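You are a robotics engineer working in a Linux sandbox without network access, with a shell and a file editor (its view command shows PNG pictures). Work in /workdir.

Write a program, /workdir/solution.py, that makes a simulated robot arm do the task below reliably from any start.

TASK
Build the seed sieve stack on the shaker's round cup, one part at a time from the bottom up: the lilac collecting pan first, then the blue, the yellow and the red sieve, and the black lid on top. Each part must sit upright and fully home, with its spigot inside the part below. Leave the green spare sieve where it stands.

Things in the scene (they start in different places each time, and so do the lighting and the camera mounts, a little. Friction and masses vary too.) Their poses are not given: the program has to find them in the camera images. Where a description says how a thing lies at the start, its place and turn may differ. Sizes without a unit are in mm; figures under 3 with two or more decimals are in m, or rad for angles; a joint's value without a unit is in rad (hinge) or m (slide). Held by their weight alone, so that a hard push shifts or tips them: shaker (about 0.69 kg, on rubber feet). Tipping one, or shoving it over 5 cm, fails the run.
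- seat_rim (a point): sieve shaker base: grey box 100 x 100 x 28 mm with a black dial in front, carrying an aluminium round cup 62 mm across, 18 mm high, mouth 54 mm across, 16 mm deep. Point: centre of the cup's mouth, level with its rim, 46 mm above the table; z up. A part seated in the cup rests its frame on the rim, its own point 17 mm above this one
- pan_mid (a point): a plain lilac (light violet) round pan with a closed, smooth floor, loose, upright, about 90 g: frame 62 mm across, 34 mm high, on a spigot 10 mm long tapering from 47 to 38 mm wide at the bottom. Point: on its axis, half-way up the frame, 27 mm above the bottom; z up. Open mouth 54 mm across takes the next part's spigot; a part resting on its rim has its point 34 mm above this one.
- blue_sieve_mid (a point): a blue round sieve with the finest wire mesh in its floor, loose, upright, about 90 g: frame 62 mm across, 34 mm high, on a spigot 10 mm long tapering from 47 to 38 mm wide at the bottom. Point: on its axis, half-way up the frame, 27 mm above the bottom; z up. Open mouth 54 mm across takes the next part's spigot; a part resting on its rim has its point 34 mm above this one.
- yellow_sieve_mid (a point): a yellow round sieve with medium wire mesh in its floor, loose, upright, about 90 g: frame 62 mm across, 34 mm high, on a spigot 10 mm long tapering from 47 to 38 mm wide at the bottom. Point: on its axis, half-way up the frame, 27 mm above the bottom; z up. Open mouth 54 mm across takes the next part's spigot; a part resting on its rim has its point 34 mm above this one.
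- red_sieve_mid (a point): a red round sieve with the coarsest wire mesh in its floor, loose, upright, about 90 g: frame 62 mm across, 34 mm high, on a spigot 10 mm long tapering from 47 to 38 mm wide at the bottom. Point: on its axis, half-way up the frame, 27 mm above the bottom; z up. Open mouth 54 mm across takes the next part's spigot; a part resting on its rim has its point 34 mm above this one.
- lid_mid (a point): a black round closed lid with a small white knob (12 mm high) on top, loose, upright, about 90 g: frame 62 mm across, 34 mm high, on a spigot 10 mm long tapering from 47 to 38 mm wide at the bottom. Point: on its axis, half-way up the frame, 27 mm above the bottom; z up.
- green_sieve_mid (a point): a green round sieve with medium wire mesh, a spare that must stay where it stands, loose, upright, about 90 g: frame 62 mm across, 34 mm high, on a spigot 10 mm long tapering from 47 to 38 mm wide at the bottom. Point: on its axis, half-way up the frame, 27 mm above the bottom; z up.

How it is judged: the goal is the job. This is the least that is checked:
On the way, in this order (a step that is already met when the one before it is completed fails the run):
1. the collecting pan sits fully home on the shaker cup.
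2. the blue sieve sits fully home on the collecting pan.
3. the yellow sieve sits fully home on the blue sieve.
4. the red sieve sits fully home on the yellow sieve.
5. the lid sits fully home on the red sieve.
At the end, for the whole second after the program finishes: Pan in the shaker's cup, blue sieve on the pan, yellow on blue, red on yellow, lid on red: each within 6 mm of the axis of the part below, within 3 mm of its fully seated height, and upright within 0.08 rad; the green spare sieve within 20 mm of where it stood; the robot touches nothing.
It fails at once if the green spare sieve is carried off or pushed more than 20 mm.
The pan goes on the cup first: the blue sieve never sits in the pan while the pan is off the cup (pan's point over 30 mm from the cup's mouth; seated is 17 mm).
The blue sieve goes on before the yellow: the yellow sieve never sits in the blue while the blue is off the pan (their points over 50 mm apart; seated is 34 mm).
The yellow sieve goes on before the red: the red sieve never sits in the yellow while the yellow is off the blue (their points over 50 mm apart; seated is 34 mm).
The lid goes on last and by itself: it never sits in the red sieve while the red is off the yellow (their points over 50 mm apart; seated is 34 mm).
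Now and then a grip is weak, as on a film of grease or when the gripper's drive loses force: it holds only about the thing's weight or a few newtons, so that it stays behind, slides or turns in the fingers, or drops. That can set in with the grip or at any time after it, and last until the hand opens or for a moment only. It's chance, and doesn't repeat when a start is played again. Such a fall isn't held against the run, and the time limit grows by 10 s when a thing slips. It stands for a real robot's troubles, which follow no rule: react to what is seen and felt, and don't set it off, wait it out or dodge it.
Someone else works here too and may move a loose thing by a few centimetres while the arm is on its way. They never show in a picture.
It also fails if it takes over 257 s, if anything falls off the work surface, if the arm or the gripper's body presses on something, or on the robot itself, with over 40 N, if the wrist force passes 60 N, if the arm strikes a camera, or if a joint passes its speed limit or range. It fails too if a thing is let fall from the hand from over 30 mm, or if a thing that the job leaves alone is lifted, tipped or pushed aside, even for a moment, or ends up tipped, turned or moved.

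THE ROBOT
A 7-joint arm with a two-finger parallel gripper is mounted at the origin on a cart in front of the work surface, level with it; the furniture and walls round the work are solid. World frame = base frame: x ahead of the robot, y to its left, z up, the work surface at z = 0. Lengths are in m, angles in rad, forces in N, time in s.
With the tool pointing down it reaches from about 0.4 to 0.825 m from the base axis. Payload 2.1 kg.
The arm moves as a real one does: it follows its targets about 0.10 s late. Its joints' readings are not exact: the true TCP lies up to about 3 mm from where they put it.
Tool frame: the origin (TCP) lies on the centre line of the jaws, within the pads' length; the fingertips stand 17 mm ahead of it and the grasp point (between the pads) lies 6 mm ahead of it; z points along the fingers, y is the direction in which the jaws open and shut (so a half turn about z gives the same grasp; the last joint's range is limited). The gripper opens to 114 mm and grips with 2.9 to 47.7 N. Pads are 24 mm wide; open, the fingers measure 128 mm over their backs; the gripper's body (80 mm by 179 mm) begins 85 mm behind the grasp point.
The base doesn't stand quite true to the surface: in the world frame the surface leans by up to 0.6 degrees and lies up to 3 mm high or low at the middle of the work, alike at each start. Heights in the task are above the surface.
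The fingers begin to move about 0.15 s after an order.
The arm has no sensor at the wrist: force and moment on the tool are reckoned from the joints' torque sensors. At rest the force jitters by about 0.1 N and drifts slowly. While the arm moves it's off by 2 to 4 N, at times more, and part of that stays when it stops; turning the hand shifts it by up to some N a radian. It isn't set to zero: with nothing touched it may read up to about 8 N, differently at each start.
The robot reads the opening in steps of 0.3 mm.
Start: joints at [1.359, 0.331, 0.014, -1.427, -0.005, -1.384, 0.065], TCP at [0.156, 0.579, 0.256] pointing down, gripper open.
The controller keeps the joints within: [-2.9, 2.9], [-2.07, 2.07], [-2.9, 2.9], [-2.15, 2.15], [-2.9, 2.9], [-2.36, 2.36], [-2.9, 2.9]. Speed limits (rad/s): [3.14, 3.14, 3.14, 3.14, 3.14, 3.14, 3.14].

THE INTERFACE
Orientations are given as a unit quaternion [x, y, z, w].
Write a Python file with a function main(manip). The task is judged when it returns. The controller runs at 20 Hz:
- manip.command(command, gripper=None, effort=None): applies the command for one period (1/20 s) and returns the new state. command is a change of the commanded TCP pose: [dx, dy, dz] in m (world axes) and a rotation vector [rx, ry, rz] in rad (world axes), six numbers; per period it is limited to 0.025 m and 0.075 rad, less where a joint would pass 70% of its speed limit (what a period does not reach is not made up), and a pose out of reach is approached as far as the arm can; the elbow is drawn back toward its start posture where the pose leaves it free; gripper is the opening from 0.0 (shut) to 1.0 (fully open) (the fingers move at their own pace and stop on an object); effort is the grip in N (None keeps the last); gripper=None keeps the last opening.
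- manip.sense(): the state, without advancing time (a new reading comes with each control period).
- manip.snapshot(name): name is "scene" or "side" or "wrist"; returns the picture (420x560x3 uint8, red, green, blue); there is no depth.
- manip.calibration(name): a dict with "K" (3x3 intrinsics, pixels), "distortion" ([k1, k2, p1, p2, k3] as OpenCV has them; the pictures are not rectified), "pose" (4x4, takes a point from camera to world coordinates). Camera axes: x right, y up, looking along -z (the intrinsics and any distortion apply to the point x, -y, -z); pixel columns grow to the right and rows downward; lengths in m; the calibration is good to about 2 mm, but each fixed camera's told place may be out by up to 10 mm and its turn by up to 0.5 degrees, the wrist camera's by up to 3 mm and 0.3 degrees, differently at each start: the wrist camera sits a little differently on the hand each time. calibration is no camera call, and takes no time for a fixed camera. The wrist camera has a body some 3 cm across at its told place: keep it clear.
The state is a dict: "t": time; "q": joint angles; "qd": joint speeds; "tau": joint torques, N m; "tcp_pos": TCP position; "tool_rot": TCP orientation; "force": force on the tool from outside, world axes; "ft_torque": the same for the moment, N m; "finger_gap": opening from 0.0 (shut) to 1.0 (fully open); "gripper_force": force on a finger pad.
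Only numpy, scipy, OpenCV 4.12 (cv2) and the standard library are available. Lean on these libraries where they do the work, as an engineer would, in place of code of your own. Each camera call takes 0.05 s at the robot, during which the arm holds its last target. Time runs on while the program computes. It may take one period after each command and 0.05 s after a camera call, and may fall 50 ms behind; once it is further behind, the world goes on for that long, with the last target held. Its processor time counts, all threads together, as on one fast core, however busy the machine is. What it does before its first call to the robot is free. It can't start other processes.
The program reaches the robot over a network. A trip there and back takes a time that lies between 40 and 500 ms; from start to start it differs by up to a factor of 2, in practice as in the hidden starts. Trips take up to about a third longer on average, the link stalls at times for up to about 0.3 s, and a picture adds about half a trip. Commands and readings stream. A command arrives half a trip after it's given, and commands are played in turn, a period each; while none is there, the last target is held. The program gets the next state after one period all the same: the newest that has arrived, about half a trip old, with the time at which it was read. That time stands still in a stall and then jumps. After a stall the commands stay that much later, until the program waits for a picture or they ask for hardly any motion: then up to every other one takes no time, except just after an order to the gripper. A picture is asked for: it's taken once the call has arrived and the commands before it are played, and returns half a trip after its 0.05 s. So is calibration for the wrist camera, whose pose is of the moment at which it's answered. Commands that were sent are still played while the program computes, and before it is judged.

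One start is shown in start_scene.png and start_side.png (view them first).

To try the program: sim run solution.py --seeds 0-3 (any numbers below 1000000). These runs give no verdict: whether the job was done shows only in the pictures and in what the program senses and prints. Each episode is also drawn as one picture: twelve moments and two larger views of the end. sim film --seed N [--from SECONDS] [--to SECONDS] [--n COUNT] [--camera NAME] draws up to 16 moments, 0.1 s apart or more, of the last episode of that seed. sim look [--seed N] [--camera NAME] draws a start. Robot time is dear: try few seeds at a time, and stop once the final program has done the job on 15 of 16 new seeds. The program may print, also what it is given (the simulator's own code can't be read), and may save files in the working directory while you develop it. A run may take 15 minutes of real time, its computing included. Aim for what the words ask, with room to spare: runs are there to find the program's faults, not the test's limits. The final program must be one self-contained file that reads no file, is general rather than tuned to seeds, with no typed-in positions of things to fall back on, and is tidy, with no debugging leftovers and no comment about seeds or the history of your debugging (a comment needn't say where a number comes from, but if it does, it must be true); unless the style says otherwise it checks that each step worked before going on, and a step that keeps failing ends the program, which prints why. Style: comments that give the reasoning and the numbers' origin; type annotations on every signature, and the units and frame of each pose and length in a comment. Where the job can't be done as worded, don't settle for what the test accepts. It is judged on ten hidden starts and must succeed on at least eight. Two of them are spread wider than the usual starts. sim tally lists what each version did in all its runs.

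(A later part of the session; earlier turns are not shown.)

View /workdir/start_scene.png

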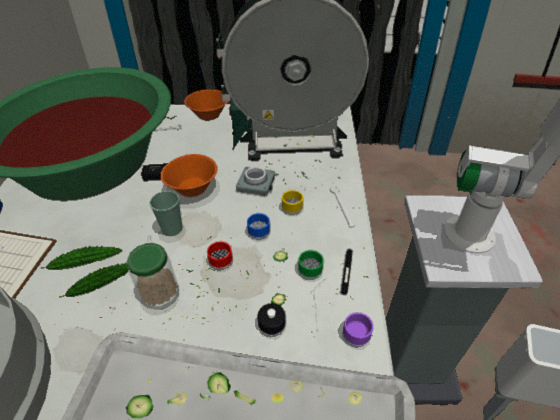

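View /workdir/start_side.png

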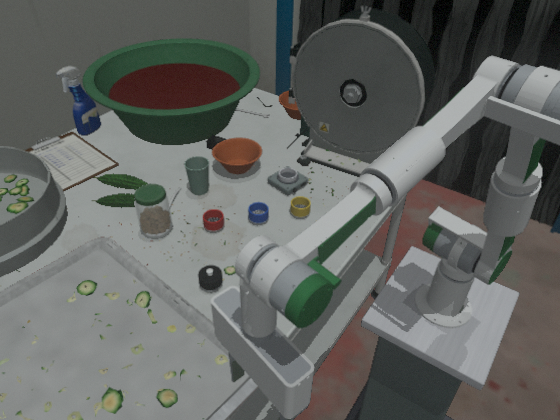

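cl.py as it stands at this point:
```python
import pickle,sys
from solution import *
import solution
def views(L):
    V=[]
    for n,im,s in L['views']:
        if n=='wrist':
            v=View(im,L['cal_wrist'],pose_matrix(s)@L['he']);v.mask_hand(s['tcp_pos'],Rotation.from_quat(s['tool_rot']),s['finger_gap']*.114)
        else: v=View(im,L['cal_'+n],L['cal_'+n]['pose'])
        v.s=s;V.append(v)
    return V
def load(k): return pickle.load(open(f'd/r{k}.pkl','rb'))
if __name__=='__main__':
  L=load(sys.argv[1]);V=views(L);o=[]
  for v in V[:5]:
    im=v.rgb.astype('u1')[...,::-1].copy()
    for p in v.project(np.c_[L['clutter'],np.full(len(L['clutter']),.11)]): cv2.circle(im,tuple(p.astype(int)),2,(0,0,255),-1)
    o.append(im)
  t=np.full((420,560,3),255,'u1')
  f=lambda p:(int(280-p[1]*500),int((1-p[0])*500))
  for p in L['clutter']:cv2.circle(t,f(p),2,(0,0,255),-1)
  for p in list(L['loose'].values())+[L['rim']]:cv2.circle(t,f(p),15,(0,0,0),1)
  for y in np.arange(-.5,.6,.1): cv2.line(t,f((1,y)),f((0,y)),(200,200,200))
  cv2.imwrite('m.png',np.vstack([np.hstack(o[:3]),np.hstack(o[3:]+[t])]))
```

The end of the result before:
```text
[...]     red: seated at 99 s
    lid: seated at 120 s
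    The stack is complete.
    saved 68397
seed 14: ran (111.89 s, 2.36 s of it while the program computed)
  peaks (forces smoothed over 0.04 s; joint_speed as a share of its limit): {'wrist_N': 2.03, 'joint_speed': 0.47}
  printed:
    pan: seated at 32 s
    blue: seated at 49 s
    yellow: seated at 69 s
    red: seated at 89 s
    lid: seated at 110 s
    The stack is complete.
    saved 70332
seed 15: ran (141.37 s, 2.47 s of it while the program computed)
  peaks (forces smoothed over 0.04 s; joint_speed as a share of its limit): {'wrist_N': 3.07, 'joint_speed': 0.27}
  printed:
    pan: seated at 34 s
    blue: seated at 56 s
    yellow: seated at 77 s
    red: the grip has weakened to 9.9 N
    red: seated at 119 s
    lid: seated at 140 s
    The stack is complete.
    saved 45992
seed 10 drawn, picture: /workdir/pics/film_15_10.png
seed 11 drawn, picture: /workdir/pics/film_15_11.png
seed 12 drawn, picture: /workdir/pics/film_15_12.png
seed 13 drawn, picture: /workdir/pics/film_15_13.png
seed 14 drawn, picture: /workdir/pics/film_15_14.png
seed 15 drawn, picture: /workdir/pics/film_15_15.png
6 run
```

```bash
cd /workdir; K="52653 52327 81342 68397 70332 45992"; cat > t5.py <<'E'
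from cl import *
import re
np.set_printoptions(precision=1,suppress=True,linewidth=200)
for k in sys.argv[1:]:
    L=load(k);V=views(L);ev=L['ev']
    print(k,'seat',[e.split('is_seated')[1].strip() for e in ev if 'is_seated' in e])
    print('   min match',min((float(re.search(r' m([\d.]+) v',e).group(1)),e.split()[3]) for e in ev if ' measure ' in e),'rim',L['rim']*1e3)
    print('   survey',{n:[round(s.quality,2) for v in V[1:5] if (s:=locate(v,n,.046 if n=='cup' else .027))] for n in ('cup',)+ORDER})
    o=[]
    for e in ev:
        w=e.split();i=int(w[1][1:])
        if w[2]=='in_hand':
            p=V[i].s['tcp_pos']-UP*.006;o.append(round(locate(V[i],w[3],p[2],p,.03).match,2))
        if w[2]=='find_rim' and len(o)<3: print('   cup',locate(V[i],'cup',.046))
    print('   held',o)
    q=np.array([s['q'] for _,_,s in L['states']]);print('   q',np.abs(q).max(0).round(2).tolist())
E
python3 t5.py $K; cat > ends.py <<'E'
import cv2,sys,numpy as np
I=[cv2.resize(cv2.imread(f)[675:,600:][60:330,100:460],None,fx=1.2,fy=1.2) for f in sys.argv[1:]]
for i,f in zip(I,sys.argv[1:]):cv2.putText(i,f.split('_')[-1][:-4],(5,25),0,.8,(0,255,255),2)
I+=[I[0]*0]*(-len(I)%4)
cv2.imwrite('m.png',np.vstack([np.hstack(I[i:i+4]) for i in range(0,len(I),4)]))
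E
python3 ends.py pics/film_15_1?.png
```

View /workdir/m.png

```bash
cd /workdir; awk 'length>118{print FILENAME": "FNR": "length}' solution.py; wc -l solution.py; sed -n '/^# -.*motion/,$p' solution.py | head -c 29000
```

```text
52653 seat ['[ 0.3 -0.9  0.1]', '[-0.  -0.5 -0.6]', '[-0.4 -0.3 -0.3]', '[-0.8 -0.3 -1.5]', '[ 0.1 -0.5 -2.3]']
   min match (1.0, 'blue') rim [ 493.9 -147.4   46. ]
   survey {'cup': [1.0, 1.0], 'pan': [1.0, 0.86, 0.67], 'blue': [1.0, 1.0, 1.0, 0.6], 'yellow': [1.0, 1.0, 1.0], 'red': [1.0, 0.52], 'lid': [1.0, 0.67, 1.0, 1.0]}
   cup Sighting(point=array([ 0.5, -0.1,  0. ]), axis=array([0., 0., 1.]), match=1.0, visible=1.0)
   held [1.0, 1.0, 1.0, 1.0, 1.0, 1.0, 1.0, 1.0, 1.0, 1.0, 1.0, 1.0, 0.98, 0.93, 0.98]
   q [1.36, 0.63, 0.42, 2.08, 0.11, 1.65, 1.51]
52327 seat ['[-0.5 -0.6 -0.5]', '[-0.2 -0.3 -0.3]', '[-0.4 -0.4 -0.2]', '[-0.3 -0.3 -0.5]', '[-0.5 -0.5 -3. ]']
   min match (0.99, 'lid') rim [ 548.1 -148.9   46. ]
   survey {'cup': [0.99, 0.96, 1.0], 'pan': [1.0, 1.0, 0.99], 'blue': [1.0, 0.52, 1.0, 1.0], 'yellow': [1.0, 1.0], 'red': [1.0, 1.0, 1.0, 0.62], 'lid': [1.0]}
   cup Sighting(point=array([ 0.6, -0.1,  0. ]), axis=array([0., 0., 1.]), match=1.0, visible=1.0)
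   held [1.0, 1.0, 1.0, 1.0, 1.0, 1.0, 1.0, 1.0, 1.0, 1.0, 1.0, 1.0, 1.0, 1.0, 0.98]
   q [1.36, 0.68, 0.33, 2.13, 0.12, 1.65, 1.51]
81342 seat ['[-0.  -0.6 -1.7]', '[-0.3 -0.4  1. ]', '[-0.4 -0.2 -0.5]', '[ 0.  -0.3 -0.9]', '[ 0.3 -0.5 -2.1]']
   min match (0.95, 'lid') rim [ 491.  -116.3   46. ]
   survey {'cup': [1.0, 1.0], 'pan': [1.0, 1.0], 'blue': [0.99, 0.98, 0.57, 1.0], 'yellow': [1.0, 0.51], 'red': [1.0, 0.98], 'lid': [1.0, 0.88, 0.73, 1.0]}
   cup Sighting(point=array([ 0.5, -0.1,  0. ]), axis=array([0., 0., 1.]), match=1.0, visible=1.0)
   held [1.0, 1.0, 1.0, 1.0, 1.0, 1.0, 1.0, 1.0, 1.0, 1.0, 1.0, 1.0, 0.98, 0.98, 0.98]
   q [1.36, 0.71, 0.33, 2.03, 0.13, 1.65, 1.62]
68397 seat ['[-0.4 -0.9 -2.2]', '[ 0.3 -0.   0.7]', '[-0.2 -0.1 -1.2]', '[-0.5 -0.8 -1.2]', '[ 0.1 -1.  -2.7]']
   min match (0.98, 'lid') rim [658.6 -57.1  46. ]
   survey {'cup': [0.46, 1.0, 0.96], 'pan': [1.0, 1.0, 0.88], 'blue': [1.0, 1.0, 1.0], 'yellow': [0.67], 'red': [0.98, 0.99, 1.0, 0.92], 'lid': [0.91, 0.98, 0.73]}
   cup Sighting(point=array([ 0.7, -0.1,  0. ]), axis=array([0., 0., 1.]), match=1.0, visible=1.0)
   held [1.0, 1.0, 1.0, 1.0, 1.0, 1.0, 1.0, 1.0, 1.0, 1.0, 1.0, 1.0, 1.0, 0.98, 0.96]
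   q [1.36, 0.67, 0.33, 2.1, 0.11, 1.65, 1.09]
70332 seat ['[-0.1 -0.5  0.3]', '[-0.2 -0.5  0.1]', '[-0.3 -0.4 -0.2]', '[-0.5 -0.1 -0.1]', '[ 0.2 -0.4 -2. ]']
   min match (0.98, 'lid') rim [ 479.8 -216.6   46. ]
   survey {'cup': [1.0, 1.0], 'pan': [1.0, 1.0], 'blue': [0.98, 0.99, 0.98], 'yellow': [0.49, 0.9, 1.0], 'red': [1.0, 1.0, 1.0], 'lid': [1.0, 0.68, 0.76]}
   cup Sighting(point=array([ 0.5, -0.2,  0. ]), axis=array([0., 0., 1.]), match=1.0, visible=1.0)
   held [1.0, 1.0, 1.0, 1.0, 1.0, 1.0, 1.0, 1.0, 1.0, 1.0, 1.0, 1.0, 0.98, 1.0, 0.94]
   q [1.36, 0.65, 0.38, 2.11, 0.13, 1.65, 1.9]
45992 seat ['[-0.5 -0.2 -0.2]', '[-0.4 -0.   1. ]', '[-0.3 -0.1  0.6]', '[-0.3 -0.2 -0.5]', '[ 0.  -0.1 -2. ]']
   min match (0.95, 'blue') rim [ 490.2 -134.    46. ]
   survey {'cup': [1.0, 1.0], 'pan': [1.0, 0.49], 'blue': [0.78, 0.93, 0.96, 0.68], 'yellow': [0.98, 0.68, 0.47], 'red': [0.53, 0.98, 0.55], 'lid': [0.98, 0.99]}
   cup Sighting(point=array([ 0.5, -0.1,  0. ]), axis=array([0., 0., 1.]), match=1.0, visible=1.0)
   held [1.0, 1.0, 1.0, 1.0, 1.0, 1.0, 1.0, 1.0, 1.0, 1.0, 1.0, 1.0, 1.0, 1.0, 0.96, 0.95, 0.91]
   q [1.36, 0.71, 0.33, 1.99, 0.11, 1.65, 1.4]
```

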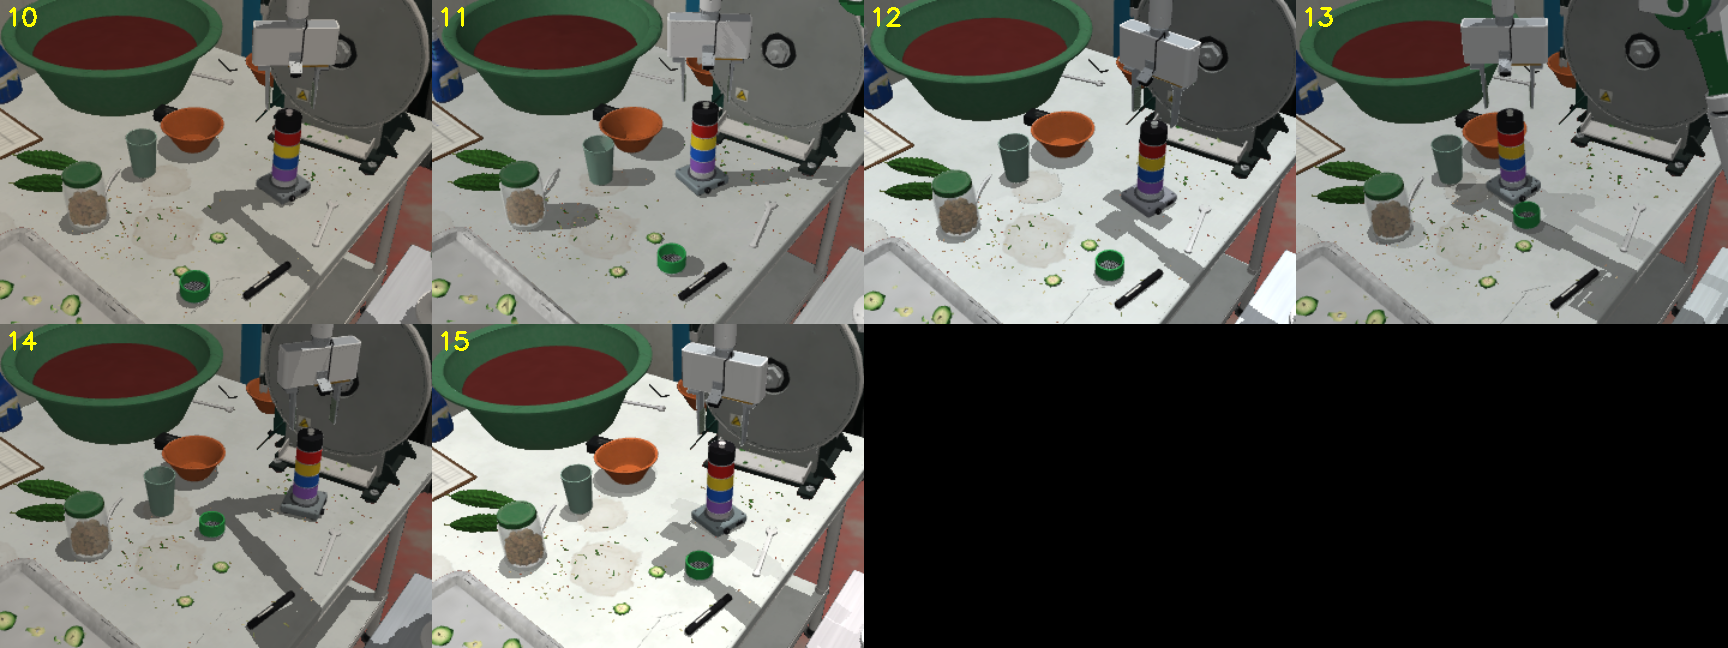

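```text
1063 solution.py
# --------------------------------------------------------------------------- motion

# Peak speeds, under the controller's 0.5 m/s and 1.5 rad/s so that no command is clipped.
FREE_SPEED = 0.35    # m/s
CARRY_SPEED = 0.25   # m/s
NEAR_SPEED = 0.06    # m/s, close to things
TURN_SPEED = 1.2     # rad/s, about the vertical
TILT_SPEED = 0.7     # rad/s; slower, because tilting swings the whole arm
ACCELERATION = 1.0   # m/s^2; adds only a tenth to a held part's weight
# Ample for a 0.9 N part, yet the pads slide well before a push reaches the wrist's 60 N.
GRIP_FORCE = 18.0    # N
BUMP_FORCE = 14.0    # N; motion alone shifts the reading by 2 to 4 N, at times more


def pointing_down(yaw: float, pitch: float) -> Rotation:
    """Tool to world: z down, x at `yaw` rad from world x, the hand leaning `pitch` rad toward that x."""
    return Rotation.from_euler("ZYX", [yaw, pitch, np.pi])


def eased(seconds: float) -> Array:
    """Shares of the way, one per period, with a smooth start and stop; the peak rate is 1.5 times the mean."""
    u = np.linspace(0.0, 1.0, int(seconds / PERIOD) + 2)[1:]
    return u * u * (3 - 2 * u)


def pose_matrix(state: dict[str, Any]) -> Array:
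    """4x4, tool to world, m, as a state reads it."""
    pose = np.eye(4)
    pose[:3, :3] = Rotation.from_quat(state["tool_rot"]).as_matrix()
    pose[:3, 3] = state["tcp_pos"]
    return pose


class Arm:
    """Absolute moves on top of the controller's incremental commands."""

    def __init__(self, manip: Any) -> None:
        self.manip = manip
        self.lens = manip.calibration("wrist")
        self.state = manip.sense()
        # Camera to tool, m. It is fixed, which saves a network trip for each picture.
        self.hand_eye = np.linalg.inv(pose_matrix(self.state)) @ self.lens["pose"]
        self.pos = self.tcp.copy()      # commanded TCP, world, m
        self.rot = self.tool_rotation   # commanded tool to world
        self.yaw = float(np.arctan2(*self.rot.apply([1.0, 0.0, 0.0])[1::-1]))  # rad, never wrapped
        self.pitch = 0.0                # rad, as in `pointing_down`

    @property
    def tcp(self) -> Array:
        """The TCP as last read, world, m."""
        return np.asarray(self.state["tcp_pos"], float)

    @property
    def tool_rotation(self) -> Rotation:
        """Tool to world as last read."""
        return Rotation.from_quat(self.state["tool_rot"])

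    @property
    def gap(self) -> float:
        """Jaw opening as last read, m."""
        return float(self.state["finger_gap"]) * MAX_GAP

    @property
    def holding(self) -> bool:
        """Whether the jaws are shut on something, however weakly."""
        return 0.005 < self.gap < HELD_GAP + 0.005

    def check_grip(self) -> None:
        """Raise a setback unless the jaws press on a frame with about the force ordered."""
        if abs(self.gap - HELD_GAP) > 0.004:
            raise Setback(f"not in the jaws, which stand at {self.gap * 1000:.0f} mm")
        if self.state["gripper_force"] < 0.6 * GRIP_FORCE:
            raise Setback(f"the grip has weakened to {self.state['gripper_force']:.1f} N")

    def step(self, pos: Array, rot: Rotation) -> None:
        """Command one period toward a TCP pose (world, m)."""
        self.state = self.manip.command(np.append(pos - self.pos, (rot * self.rot.inv()).as_rotvec()))
        self.pos, self.rot = pos, rot

    def hold(self, seconds: float) -> None:
        """Keep the target for a time."""
        for _ in range(round(seconds / PERIOD)):
            self.step(self.pos, self.rot)

    def move(self, pos: Array, speed: float, yaw: float | None = None, bend: Array | None = None,
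             guarded: bool = False, watch: Callable[[], None] | None = None) -> None:
        """Move the TCP to `pos` (world, m) at a peak `speed` (m/s), turning to `yaw` (rad).

        bend: control point (x, y, z, yaw) of a curved route. guarded: go back at a bump
        from below. watch: called each period; it stops the move by raising.
        """
        start, end = np.append(self.pos, self.yaw), np.append(pos, self.yaw if yaw is None else yaw)
        bend = (start + end) / 2 if bend is None else bend
        legs = np.array([bend - start, end - bend])
        length = np.linalg.norm(legs[:, :3], axis=1).sum()
        shares = eased(max(1.5 * length / speed, 1.7 * np.abs(legs[:, 3]).sum() / TURN_SPEED,
                           np.sqrt(6 * length / ACCELERATION), 0.2))
        lean = (self.rot * pointing_down(self.yaw, self.pitch).inv()).as_rotvec()  # worked off on the way
        calm = self.state["force"][2]
        for share, point in zip(shares, curve(start, bend, end, shares)):
            self.yaw = float(point[3])
            self.step(point[:3], Rotation.from_rotvec(lean * (1 - share)) * pointing_down(self.yaw, self.pitch))
            if guarded and self.state["force"][2] - calm > BUMP_FORCE:
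                self.move(start[:3], CARRY_SPEED)
                raise Setback("the hand met something on the way down")
            if watch:
                watch()

    def to_height(self, height: float, speed: float, guarded: bool = False,
                  watch: Callable[[], None] | None = None) -> None:
        """Move straight up or down to TCP z = height (world, m); the rest is as in `move`."""
        if abs(height - self.pos[2]) > 0.0005:
            self.move(np.append(self.pos[:2], height), speed, guarded=guarded, watch=watch)

    def tilt(self, pitch: float) -> None:
        """Lean the hand about the jaws' line to `pitch`, rad, leaving the TCP where it is."""
        start = self.pitch
        for share in eased(1.5 * abs(pitch - start) / TILT_SPEED):
            self.pitch = start + share * (pitch - start)
            self.step(self.pos, pointing_down(self.yaw, self.pitch))

    def set_jaws(self, gap: float, wait: bool = True) -> None:
        """Order an opening, m, and wait until the jaws have reached it or hold something."""
        self.state = self.manip.command(np.zeros(6), gripper=gap / MAX_GAP, effort=GRIP_FORCE)
        pressing = 0  # periods; the force takes a few to build up, and the link may stall
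        # 3 s covers the slowest link, a stall and the jaws' whole travel.
        for _ in range(round(3.0 / PERIOD) if wait else 0):
            self.hold(PERIOD)
            force = self.state["gripper_force"] if gap < HELD_GAP else 0.0
            pressing += force > 1.0
            if abs(self.gap - gap) < 0.003 or force > 0.9 * GRIP_FORCE or pressing > 10:
                break

    def look(self) -> View:
        """Come to rest and take a wrist picture. The state is then up to date as well."""
        self.hold(0.35)
        picture = self.manip.snapshot("wrist")
        self.state = self.manip.sense()
        # The controller's own target cannot be read, so ours is drawn toward the resting
        # pose; half-way each time, which averages out the joints' friction.
        self.pos = self.pos + 0.5 * (self.tcp - self.pos)
        self.rot = Rotation.from_rotvec(0.5 * (self.tool_rotation * self.rot.inv()).as_rotvec()) * self.rot
        view = View(picture, self.lens, pose_matrix(self.state) @ self.hand_eye)
        view.mask_hand(self.tcp, self.tool_rotation, self.gap)
        return view

    def touch_down(self, height: float) -> None:
        """Lower a held part to TCP z = height (world, m), where it is just short of resting.

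        Jaws that open while pressing down drag the part along, so any load is eased off.
        """
        calm = self.state["force"][2]
        self.to_height(height, 0.035, guarded=True)
        for _ in range(4):
            self.look()
            load = self.state["force"][2] - calm
            if load < 4.0:  # N; what is left over from moving
                break
            self.to_height(self.pos[2] + 0.0015, NEAR_SPEED)


def curve(start: Array, bend: Array, end: Array, shares: Array) -> Array:
    """Points of a quadratic Bezier curve, at shares of 0 to 1 of the way."""
    u = shares[:, None]
    return (1 - u) ** 2 * start + 2 * u * (1 - u) * bend + u ** 2 * end


# --------------------------------------------------------------------------- clearance

OPEN_GAP = 0.096      # m; 17 mm clear of the frame on each side
NARROW_GAP = 0.078    # m; for a fallen part, which may have rolled up to something
REACH = (0.41, 0.80)  # m from the base axis, a little inside the arm's limits
YAW_RANGE = 2.3       # rad either side of straight out; the last joint ends at 2.9
DROP_LINE = 0.37      # m, world x; the table's edge is 9 cm nearer, as the scene camera shows

# The hand's shape is a list of boxes round the TCP, turned by the yaw: (centre along tool x,
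# half length along it, half length along tool y, height of the underside over the TCP), m.
Boxes = list[tuple[float, float, float, float]]


def hand_boxes(gap: float) -> Boxes:
    """Fingertips, fingers, body and camera at a jaw opening in m.

    The camera gets 15 mm extra at its sides, because it must never be struck.
    """
    return [(0.0, 0.012, gap / 2 + 0.008, -TIP_AHEAD), (0.0, 0.020, gap / 2 + 0.018, 0.030),
            (0.0, 0.040, 0.090, 0.079), (0.076, 0.036, 0.040, 0.140)]


OPEN_HAND = hand_boxes(OPEN_GAP)
FULL_HAND = hand_boxes(HELD_GAP) + [(0.0, FRAME_R, FRAME_R, -GRASP_AHEAD - MID_HEIGHT)]
# What the fingers, the body with the camera, and the wrist sweep when leaning 45 degrees each way.
TILTING_HAND: Boxes = [(0.0, 0.06, 0.065, -0.02), (0.0, 0.20, 0.09, 0.032), (0.0, 0.29, 0.08, 0.12)]


def clearances(poses: Array, obstacles: Array, boxes: Boxes) -> Array:
    """Horizontal room, m, between the hand in each pose and each obstacle; negative for overlap.

    poses: rows of TCP (x, y, z, yaw); obstacles: upright cylinders, rows of
    (x, y, radius, top, weight); both in the world, m and rad.
    """
    dx, dy = obstacles[:, 0] - poses[:, :1], obstacles[:, 1] - poses[:, 1:2]
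    cos, sin = np.cos(poses[:, 3:]), np.sin(poses[:, 3:])
    along, across = dx * cos + dy * sin, np.abs(dy * cos - dx * sin)
    room = np.full(dx.shape, np.inf)
    for centre, half_x, half_y, underside in boxes:
        out_x, out_y = np.abs(along - centre) - half_x, across - half_y
        apart = np.hypot(np.maximum(out_x, 0), np.maximum(out_y, 0)) + np.minimum(np.maximum(out_x, out_y), 0)
        level = obstacles[:, 3] + 0.008 > poses[:, 2:3] + underside
        room = np.minimum(room, np.where(level, apart - obstacles[:, 2], np.inf))
    return room


def crowding(poses: Array, obstacles: Array, boxes: Boxes) -> Array:
    """A cost for each pose, as in `clearances`: 0 with 30 mm of room all round, 1 for a touch."""
    shortfall = np.maximum(1 - clearances(poses, obstacles, boxes) / 0.03, 0)
    radius = np.hypot(poses[:, 0], poses[:, 1])
    out_of_reach = np.maximum(np.maximum(REACH[0] - radius, radius - REACH[1]), 0) / 0.03
    return shortfall ** 3 @ obstacles[:, 4] + out_of_reach ** 2


def overflight(poses: Array, obstacles: Array) -> Array:
    """A cost for each pose where a dropped part would land on something, or near the table's edge."""
    apart = np.hypot(obstacles[:, 0] - poses[:, :1], obstacles[:, 1] - poses[:, 1:2])
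    over = np.clip(1 - (apart - obstacles[:, 2]) / (FRAME_R + 0.012), 0, 1) @ obstacles[:, 4]
    return over + np.maximum(DROP_LINE - poses[:, 0], 0) / 0.03


def yaw_choices(point: Array) -> Array:
    """The yaws, rad, that the last joint allows over a world point."""
    return np.arctan2(point[1], point[0]) + np.linspace(-YAW_RANGE, YAW_RANGE, 47)


def best_bend(start: Array, end: Array, obstacles: Array, holding: bool) -> Array:
    """The control point of the least crowded curve between two world poses (x, y, z, yaw)."""
    sideways = np.array([start[1] - end[1], end[0] - start[0], 0.0, 0.0])
    sideways /= max(np.linalg.norm(sideways), 0.05)
    turn = np.array([0.0, 0.0, 0.0, end[3] - start[3]])

    def cost(bend: Array) -> float:
        """Crowding along the route, plus a little for a detour."""
        poses = curve(start, bend, end, np.linspace(0.0, 1.0, 17))
        risk = crowding(poses, obstacles, FULL_HAND if holding else OPEN_HAND)
        if holding:
            risk = risk + 0.15 * overflight(poses, obstacles)
        return float(risk.sum() + 4.0 * ((bend - (start + end) / 2) ** 2 @ [1, 1, 1, 0.003]))

    return min(((start + end) / 2 + sideways * detour + turn * lead
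                for detour in np.linspace(-0.28, 0.28, 15) for lead in (-0.5, 0.0, 0.5)), key=cost)


# --------------------------------------------------------------------------- the job

# TCP poses (world, m) from which the wrist camera covers the arm's reach over the table.
SURVEY = ((0.46, 0.24, 0.33), (0.68, 0.16, 0.33), (0.68, -0.12, 0.33), (0.43, -0.16, 0.33))
HOVER = 0.060          # m, TCP over a part's mid: the fingertips clear even the lid's knob by 14 mm
CARRY_HEIGHT = 0.10    # m, TCP z: a held spigot passes 11 mm over the lid's knob
STAND_OFF = 0.095      # m from the stack: its whole rim is in view, and the held part is not over it
CROSSING = 0.022       # m above the seat: the 10 mm spigot crosses the rim with 12 mm to spare
RELEASE = 0.0018       # m above the seat: the arm overshoots by about 1 mm
ATTEMPTS = 6           # for each part


class Job:
    """What is known of the scene, and the steps that build the stack."""

    def __init__(self, manip: Any) -> None:
        self.arm = Arm(manip)
        # Taken while the arm is still out of the way; it helps to outline the clutter.
        lens = manip.calibration("scene")
        self.overview = View(manip.snapshot("scene"), lens, np.asarray(lens["pose"]))
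        self.loose: dict[str, Sighting] = {}  # parts that are not on the stack
        self.clutter = np.zeros((0, 3))       # world (x, y, top), m
        self.rim = np.zeros(3)                # world, m: centre of the stack's top rim
        self.top = "cup"                      # whose rim that is
        self.leftmost = 0.0                   # world y, m, up to which the table is known to be flat

    # ---- the scene

    def obstacles(self, but: str) -> Array:
        """Everything except one part, as cylinders for `clearances` (world, m)."""
        rows = [(*s.point[:2], FRAME_R, s.point[2] + HALF_FRAME + KNOB_HEIGHT * (name == "lid"), 1.0)
                for name, s in self.loose.items() if name != but]
        rows += [(*self.rim[:2], FRAME_R, self.rim[2], 2.0), (*self.rim[:2], SHAKER_R, SHAKER_HEIGHT, 0.5)]
        # The clutter is many points, each good to about a grid cell.
        return np.array(rows + [(x, y, 0.012, top, 0.05) for x, y, top in self.clutter])

    def travel(self, name: str, end: Array, height: float, watch: Callable[[], None] | None = None) -> None:
        """Go to the world pose `end` (x, y, z, yaw), crossing at TCP z = height, m.

        name: the part being fetched or carried. watch: as in `Arm.move`.
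        """
        arm = self.arm
        speed = CARRY_SPEED if arm.holding else FREE_SPEED
        start, over = np.array([*arm.pos[:2], height, arm.yaw]), np.array([*end[:2], height, end[3]])
        bend = best_bend(start, over, self.obstacles(name), arm.holding)
        arm.to_height(height, speed, watch=watch)
        arm.move(over[:3], speed, over[3], bend, watch=watch)
        arm.to_height(end[2], speed, watch=watch)

    def carry(self, name: str, end: Array) -> None:
        """Take the held part to the world pose `end` (x, y, z, yaw), feeling the grip all the way.

        It travels low, to keep a fall short: only the hand's body must pass over the stack.
        """
        height = max(CARRY_HEIGHT, self.rim[2] - 0.055, self.arm.pos[2] + 0.015)
        self.travel(name, end, height, self.arm.check_grip)

    def clear_height(self) -> float:
        """TCP z (world, m) at which the fingertips pass 25 mm over the stack and the parts."""
        return max(self.rim[2], 0.07) + TIP_AHEAD + 0.025

    def survey(self) -> None:
        """Find the cup, the parts and the clutter."""
        views = []
        for stop in SURVEY:
            self.arm.move(np.array(stop), FREE_SPEED, 0.0)
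            views.append(self.arm.look())
        for name in ("cup",) + LOOSE:
            height = CUP_HEIGHT if name == "cup" else MID_HEIGHT
            found = [(s, view) for view in views if (s := locate(view, name, height))]
            if not found and name != "green":
                raise GiveUp(f"{name}: not found on the table")
            if found:
                seen, view = max(found, key=lambda pair: pair[0].quality)
                # From this far the known height gives a better depth than the size does.
                seen.point = view.on_plane(view.project(seen.point), height)
                self.loose[name] = seen
        points = tall_clutter(views + [self.overview])
        for name, seen in self.loose.items():  # the things themselves are not clutter
            size = SHAKER_R if name == "cup" else FRAME_R
            points = points[np.linalg.norm(points[:, :2] - seen.point[:2], axis=1) > size + 0.015]
        self.clutter = points
        # Things too low for the clutter map, such as a tray, may lie beyond the outermost part.
        self.leftmost = max(float(seen.point[1]) for seen in self.loose.values())
        self.rim = self.loose.pop("cup").point

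    def update_neighbours(self, view: View, but: str) -> None:
        """Follow the other loose parts, in case they were moved."""
        for name, old in self.loose.items():
            if name != but and distance(old.point, self.arm.pos) < 0.18:
                seen = locate(view, name, old.point[2], old.point)
                if seen and seen.quality > 0.6:
                    self.loose[name] = seen

    def spot(self, view: View, name: str) -> Sighting | None:
        """A part anywhere in a picture: on the stack, upright on the table, or on its side."""
        seat = self.rim + UP * HALF_FRAME
        seen = locate(view, name, seat[2], seat, 0.04)
        if seen and distance(seen.point, seat) < 0.03:
            return seen
        seen = locate(view, name, MID_HEIGHT)
        if seen and seen.match > 0.9:
            return seen
        return best_sighting([seen, locate_lying(view, name)], MID_HEIGHT)

    def search(self, name: str) -> None:
        """Find a part that is not where it was thought to be: from over the hand, then all over."""
        arm = self.arm
        arm.to_height(max(self.clear_height(), 0.22), FREE_SPEED)
        stops = sorted(np.array(SURVEY), key=lambda stop: distance(stop, arm.pos))
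        while not (seen := self.spot(arm.look(), name)):
            if not stops:
                raise GiveUp(f"{name}: not to be found, upright or on its side")
            stop = stops.pop(0)
            self.travel(name, np.append(stop, 0.0), stop[2])
        self.loose[name] = seen

    # ---- picking

    def jaw_gap(self, name: str) -> float:
        """The opening, m, with which to reach for a part."""
        return NARROW_GAP if is_lying(self.loose[name].axis) else OPEN_GAP

    def grasp_yaw(self, name: str) -> tuple[float, float]:
        """The yaw, rad, that leaves the hand most room round a part, and that room, m."""
        seen = self.loose[name]
        yaws = yaw_choices(seen.point)
        cost = 0.02 * (yaws - self.arm.yaw) ** 2 + 0.01 * (yaws - yaws.mean()) ** 2
        if is_lying(seen.axis):
            # The jaws must close across the axis; from a little askew they turn the part square.
            askew = np.abs(np.sin(yaws - np.arctan2(seen.axis[1], seen.axis[0])))
            cost += np.where(askew < 0.35, 10.0 * askew ** 2, np.inf)
        poses = np.column_stack([np.tile(seen.point + UP * GRASP_AHEAD, (len(yaws), 1)), yaws])
        obstacles, boxes = self.obstacles(name), hand_boxes(self.jaw_gap(name))
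        obstacles = obstacles[obstacles[:, 3] > seen.point[2] - 0.012]  # not what it stands on
        best = np.argmin(cost + crowding(poses, obstacles, boxes))
        # The clutter's outline is padded, so only measured things can rule a grasp out.
        room = clearances(poses[best:best + 1], obstacles[obstacles[:, 4] >= 1.0], boxes)
        return float(yaws[best]), float(room.min(initial=np.inf))

    def measure(self, name: str) -> float:
        """Measure a loose part from where the hand is; returns how far off it was, m."""
        view, old = self.arm.look(), self.loose[name]
        if is_lying(old.axis):
            seen = locate_lying(view, name, old.point)
        else:
            seen = locate(view, name, old.point[2], old.point)
        if not seen:
            raise Setback("not seen where it was")
        self.loose[name] = seen
        self.update_neighbours(view, name)
        return distance(seen.point, old.point)

    def hover(self, name: str) -> None:
        """Bring the open hand just above a part and measure it, following it if it was moved."""
        arm = self.arm
        arm.set_jaws(OPEN_GAP, wait=False)
        for _ in range(4):
            point, (yaw, _) = self.loose[name].point, self.grasp_yaw(name)
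            goal = np.append(point + UP * HOVER, yaw)
            nearby = distance(point, arm.pos) < 0.05 and abs(yaw - arm.yaw) < 0.2
            self.travel(name, goal, max(goal[2], arm.pos[2] if nearby else self.clear_height()))
            if self.measure(name) < 0.012:
                return
        raise Setback("it does not stay in place")

    def grip(self, name: str) -> None:
        """From the hover, lower the jaws round a part and shut them."""
        arm = self.arm
        yaw, room = self.grasp_yaw(name)
        if room < -0.003:
            raise GiveUp(f"{name}: no room for the fingers round it")
        arm.set_jaws(self.jaw_gap(name), wait=is_lying(self.loose[name].axis))
        if abs(yaw - arm.yaw) < 0.3 and is_lying(self.loose[name].axis):
            arm.move(self.loose[name].point + UP * HOVER, NEAR_SPEED, yaw)
        # Pause with the tips just below the rim's level: force readings come too late to stop
        # a full descent onto a part that was moved at the last moment.
        arm.move(self.loose[name].point + UP * (HALF_FRAME + TIP_AHEAD - 0.002), NEAR_SPEED, guarded=True)
        if self.measure(name) > 0.008:
            raise Setback("it was moved under the hand")
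        arm.move(self.loose[name].point + UP * GRASP_AHEAD, NEAR_SPEED, guarded=True)
        arm.set_jaws(0.0)
        arm.check_grip()

    def in_hand(self, view: View, name: str) -> Array:
        """Where the held, upright part's mid is, in the tool frame, m."""
        arm = self.arm
        expected = arm.tcp + arm.tool_rotation.apply(UP * GRASP_AHEAD)
        seen = locate(view, name, expected[2], expected, 0.03) if arm.holding else None
        if not seen:
            raise Setback("it is not upright in the jaws")
        return arm.tool_rotation.inv().apply(seen.point - arm.tcp)

    def firmly_in_hand(self, view: View, name: str, slack: float) -> Array:
        """As `in_hand`, but a setback if the grip is weak or the part has slid over `slack` m."""
        self.arm.check_grip()
        held = self.in_hand(view, name)
        if held[2] - GRASP_AHEAD > slack:
            raise Setback(f"it slid {(held[2] - GRASP_AHEAD) * 1000:.0f} mm in the jaws")
        return held

    def pick(self, name: str) -> None:
        """Grip an upright part, and see that it comes up with the hand."""
        self.grip(name)
        self.arm.to_height(self.arm.pos[2] + 0.018, NEAR_SPEED)
        self.firmly_in_hand(self.arm.look(), name, 0.005)

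    # ---- placing

    def staging_pose(self, name: str) -> Array:
        """The world pose (x, y, z, yaw) beside the stack from which a held part goes on."""
        arm = self.arm
        # The stack may be under the camera or to either side of it (bearing, rad from tool x).
        yaws, bearings = (a.ravel() for a in np.meshgrid(yaw_choices(self.rim), np.linspace(-1.4, 1.4, 9)))
        seated = np.column_stack([np.tile(self.rim + UP * (HALF_FRAME + GRASP_AHEAD), (len(yaws), 1)), yaws])
        staged = seated + [0.0, 0.0, CROSSING, 0.0]
        staged[:, :2] -= STAND_OFF * np.column_stack([np.cos(yaws + bearings), np.sin(yaws + bearings)])
        staged[:, 2] = np.maximum(staged[:, 2], CARRY_HEIGHT)
        obstacles = self.obstacles(name)
        others = obstacles[np.linalg.norm(obstacles[:, :2] - self.rim[:2], axis=1) > 1e-6]
        cost = (crowding(seated, others, OPEN_HAND) + crowding(staged, others, FULL_HAND)
                + 0.5 * overflight(staged, others) + np.linalg.norm(staged[:, :2] - arm.pos[:2], axis=1)
                + 0.01 * (yaws - arm.yaw) ** 2 + 0.01 * (yaws - yaws.mean()) ** 2 + 0.04 * bearings ** 2)
        return staged[np.argmin(cost)]

    def find_rim(self, view: View) -> None:
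        """Measure the top of the stack afresh."""
        below = 0.0 if self.top == "cup" else HALF_FRAME
        seen = locate(view, self.top, self.rim[2] - below, self.rim - UP * below, 0.06)
        if not seen:
            raise Setback(f"the top of the stack ({self.top}) is not to be seen")
        self.rim = seen.point + UP * below

    def seat_for(self, held: Array) -> Array:
        """The TCP position (world, m) that seats a part whose mid is at `held` (tool, m)."""
        return self.rim + UP * HALF_FRAME - self.arm.tool_rotation.apply(held)

    def place(self, name: str) -> None:
        """Carry the held part to the stack, set it into the top rim and measure the result."""
        arm = self.arm
        self.carry(name, self.staging_pose(name))
        view = arm.look()
        held = self.firmly_in_hand(view, name, 0.009)  # two thirds of the 28 mm gripped remain
        self.find_rim(view)
        over = self.seat_for(held) + UP * CROSSING
        if over[2] > arm.pos[2] + 0.004:
            arm.to_height(over[2], CARRY_SPEED)
        arm.move(over, 0.15)
        # From here on a weak grip does no harm, since the part can only slide into its seat.
        seat = self.seat_for(self.in_hand(arm.look(), name))
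        arm.move(np.append(seat[:2], arm.pos[2]), NEAR_SPEED)
        arm.touch_down(seat[2] + RELEASE)
        arm.set_jaws(OPEN_GAP)
        self.loose[name].point = self.rim + UP * HALF_FRAME
        arm.to_height(self.loose[name].point[2] + HOVER, 0.12)
        self.measure(name)

    def is_seated(self, name: str) -> bool:
        """Whether a part was last seen fully home on the top rim.

        A seated spigot has 3.5 mm of play; one that rests on the rim is at least 8 mm
        off the axis and up to 10 mm high.
        """
        offset = self.loose[name].point - self.rim - UP * HALF_FRAME
        return bool(np.linalg.norm(offset[:2]) < 0.0055 and -0.007 < offset[2] < 0.004)

    # ---- recovery

    def astray(self, poses: Array) -> Array:
        """A cost for each world pose (x, y, z, yaw) that is outside the area known to be flat."""
        return np.maximum(poses[:, 1] - self.leftmost, 0) / 0.02

    def free_place(self, name: str) -> Array:
        """The nearest world (x, y), m, where the held part can be put on the table."""
        arm = self.arm
        steps = np.linspace(-0.16, 0.16, 33)
        shifts = np.stack(np.meshgrid(steps, steps), axis=-1).reshape(-1, 2)
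        poses = np.column_stack([arm.pos[:2] + shifts,
                                 np.tile([MID_HEIGHT + GRASP_AHEAD, arm.yaw], (len(shifts), 1))])
        obstacles = self.obstacles(name)
        cost = (crowding(poses, obstacles, OPEN_HAND) + 5.0 * overflight(poses, obstacles)
                + self.astray(poses) + 5.0 * np.linalg.norm(shifts, axis=1))
        return poses[np.argmin(cost), :2]

    def put_down(self, name: str) -> None:
        """Set a doubtfully held part on the table, unless it falls first."""
        arm, seen = self.arm, self.loose[name]
        on_table = seen.point[2] < MID_HEIGHT + 0.012
        rest = (seen.point[2] if on_table else MID_HEIGHT + 0.003) + GRASP_AHEAD  # TCP z, world, m
        if arm.pos[2] > rest + 0.025:
            place = self.free_place(name)
            if distance(arm.pos, self.rim) < 2 * FRAME_R:  # get the spigot clear of the rim first
                arm.to_height(max(arm.pos[2], self.rim[2] + 0.06), NEAR_SPEED)
            if distance(arm.pos, place) > 0.001:
                arm.move(np.append(place, arm.pos[2]), CARRY_SPEED)
            seen.point = np.append(place, rest - GRASP_AHEAD)
            # In stages, with a look at each, lest the shut jaws come down on a part that has
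            # just fallen: first to above any fallen part, then to where it cannot leave them.
            for height in (rest + 0.052, rest + 0.023):
                arm.to_height(min(height, arm.pos[2]), CARRY_SPEED if height > rest + 0.05 else NEAR_SPEED)
                arm.look()
                if not arm.holding:
                    return
        try:
            slide = self.in_hand(arm.look(), name)[2] - GRASP_AHEAD
        except Setback:
            slide = 0.006  # not measurable, so allow for a part that sit
```

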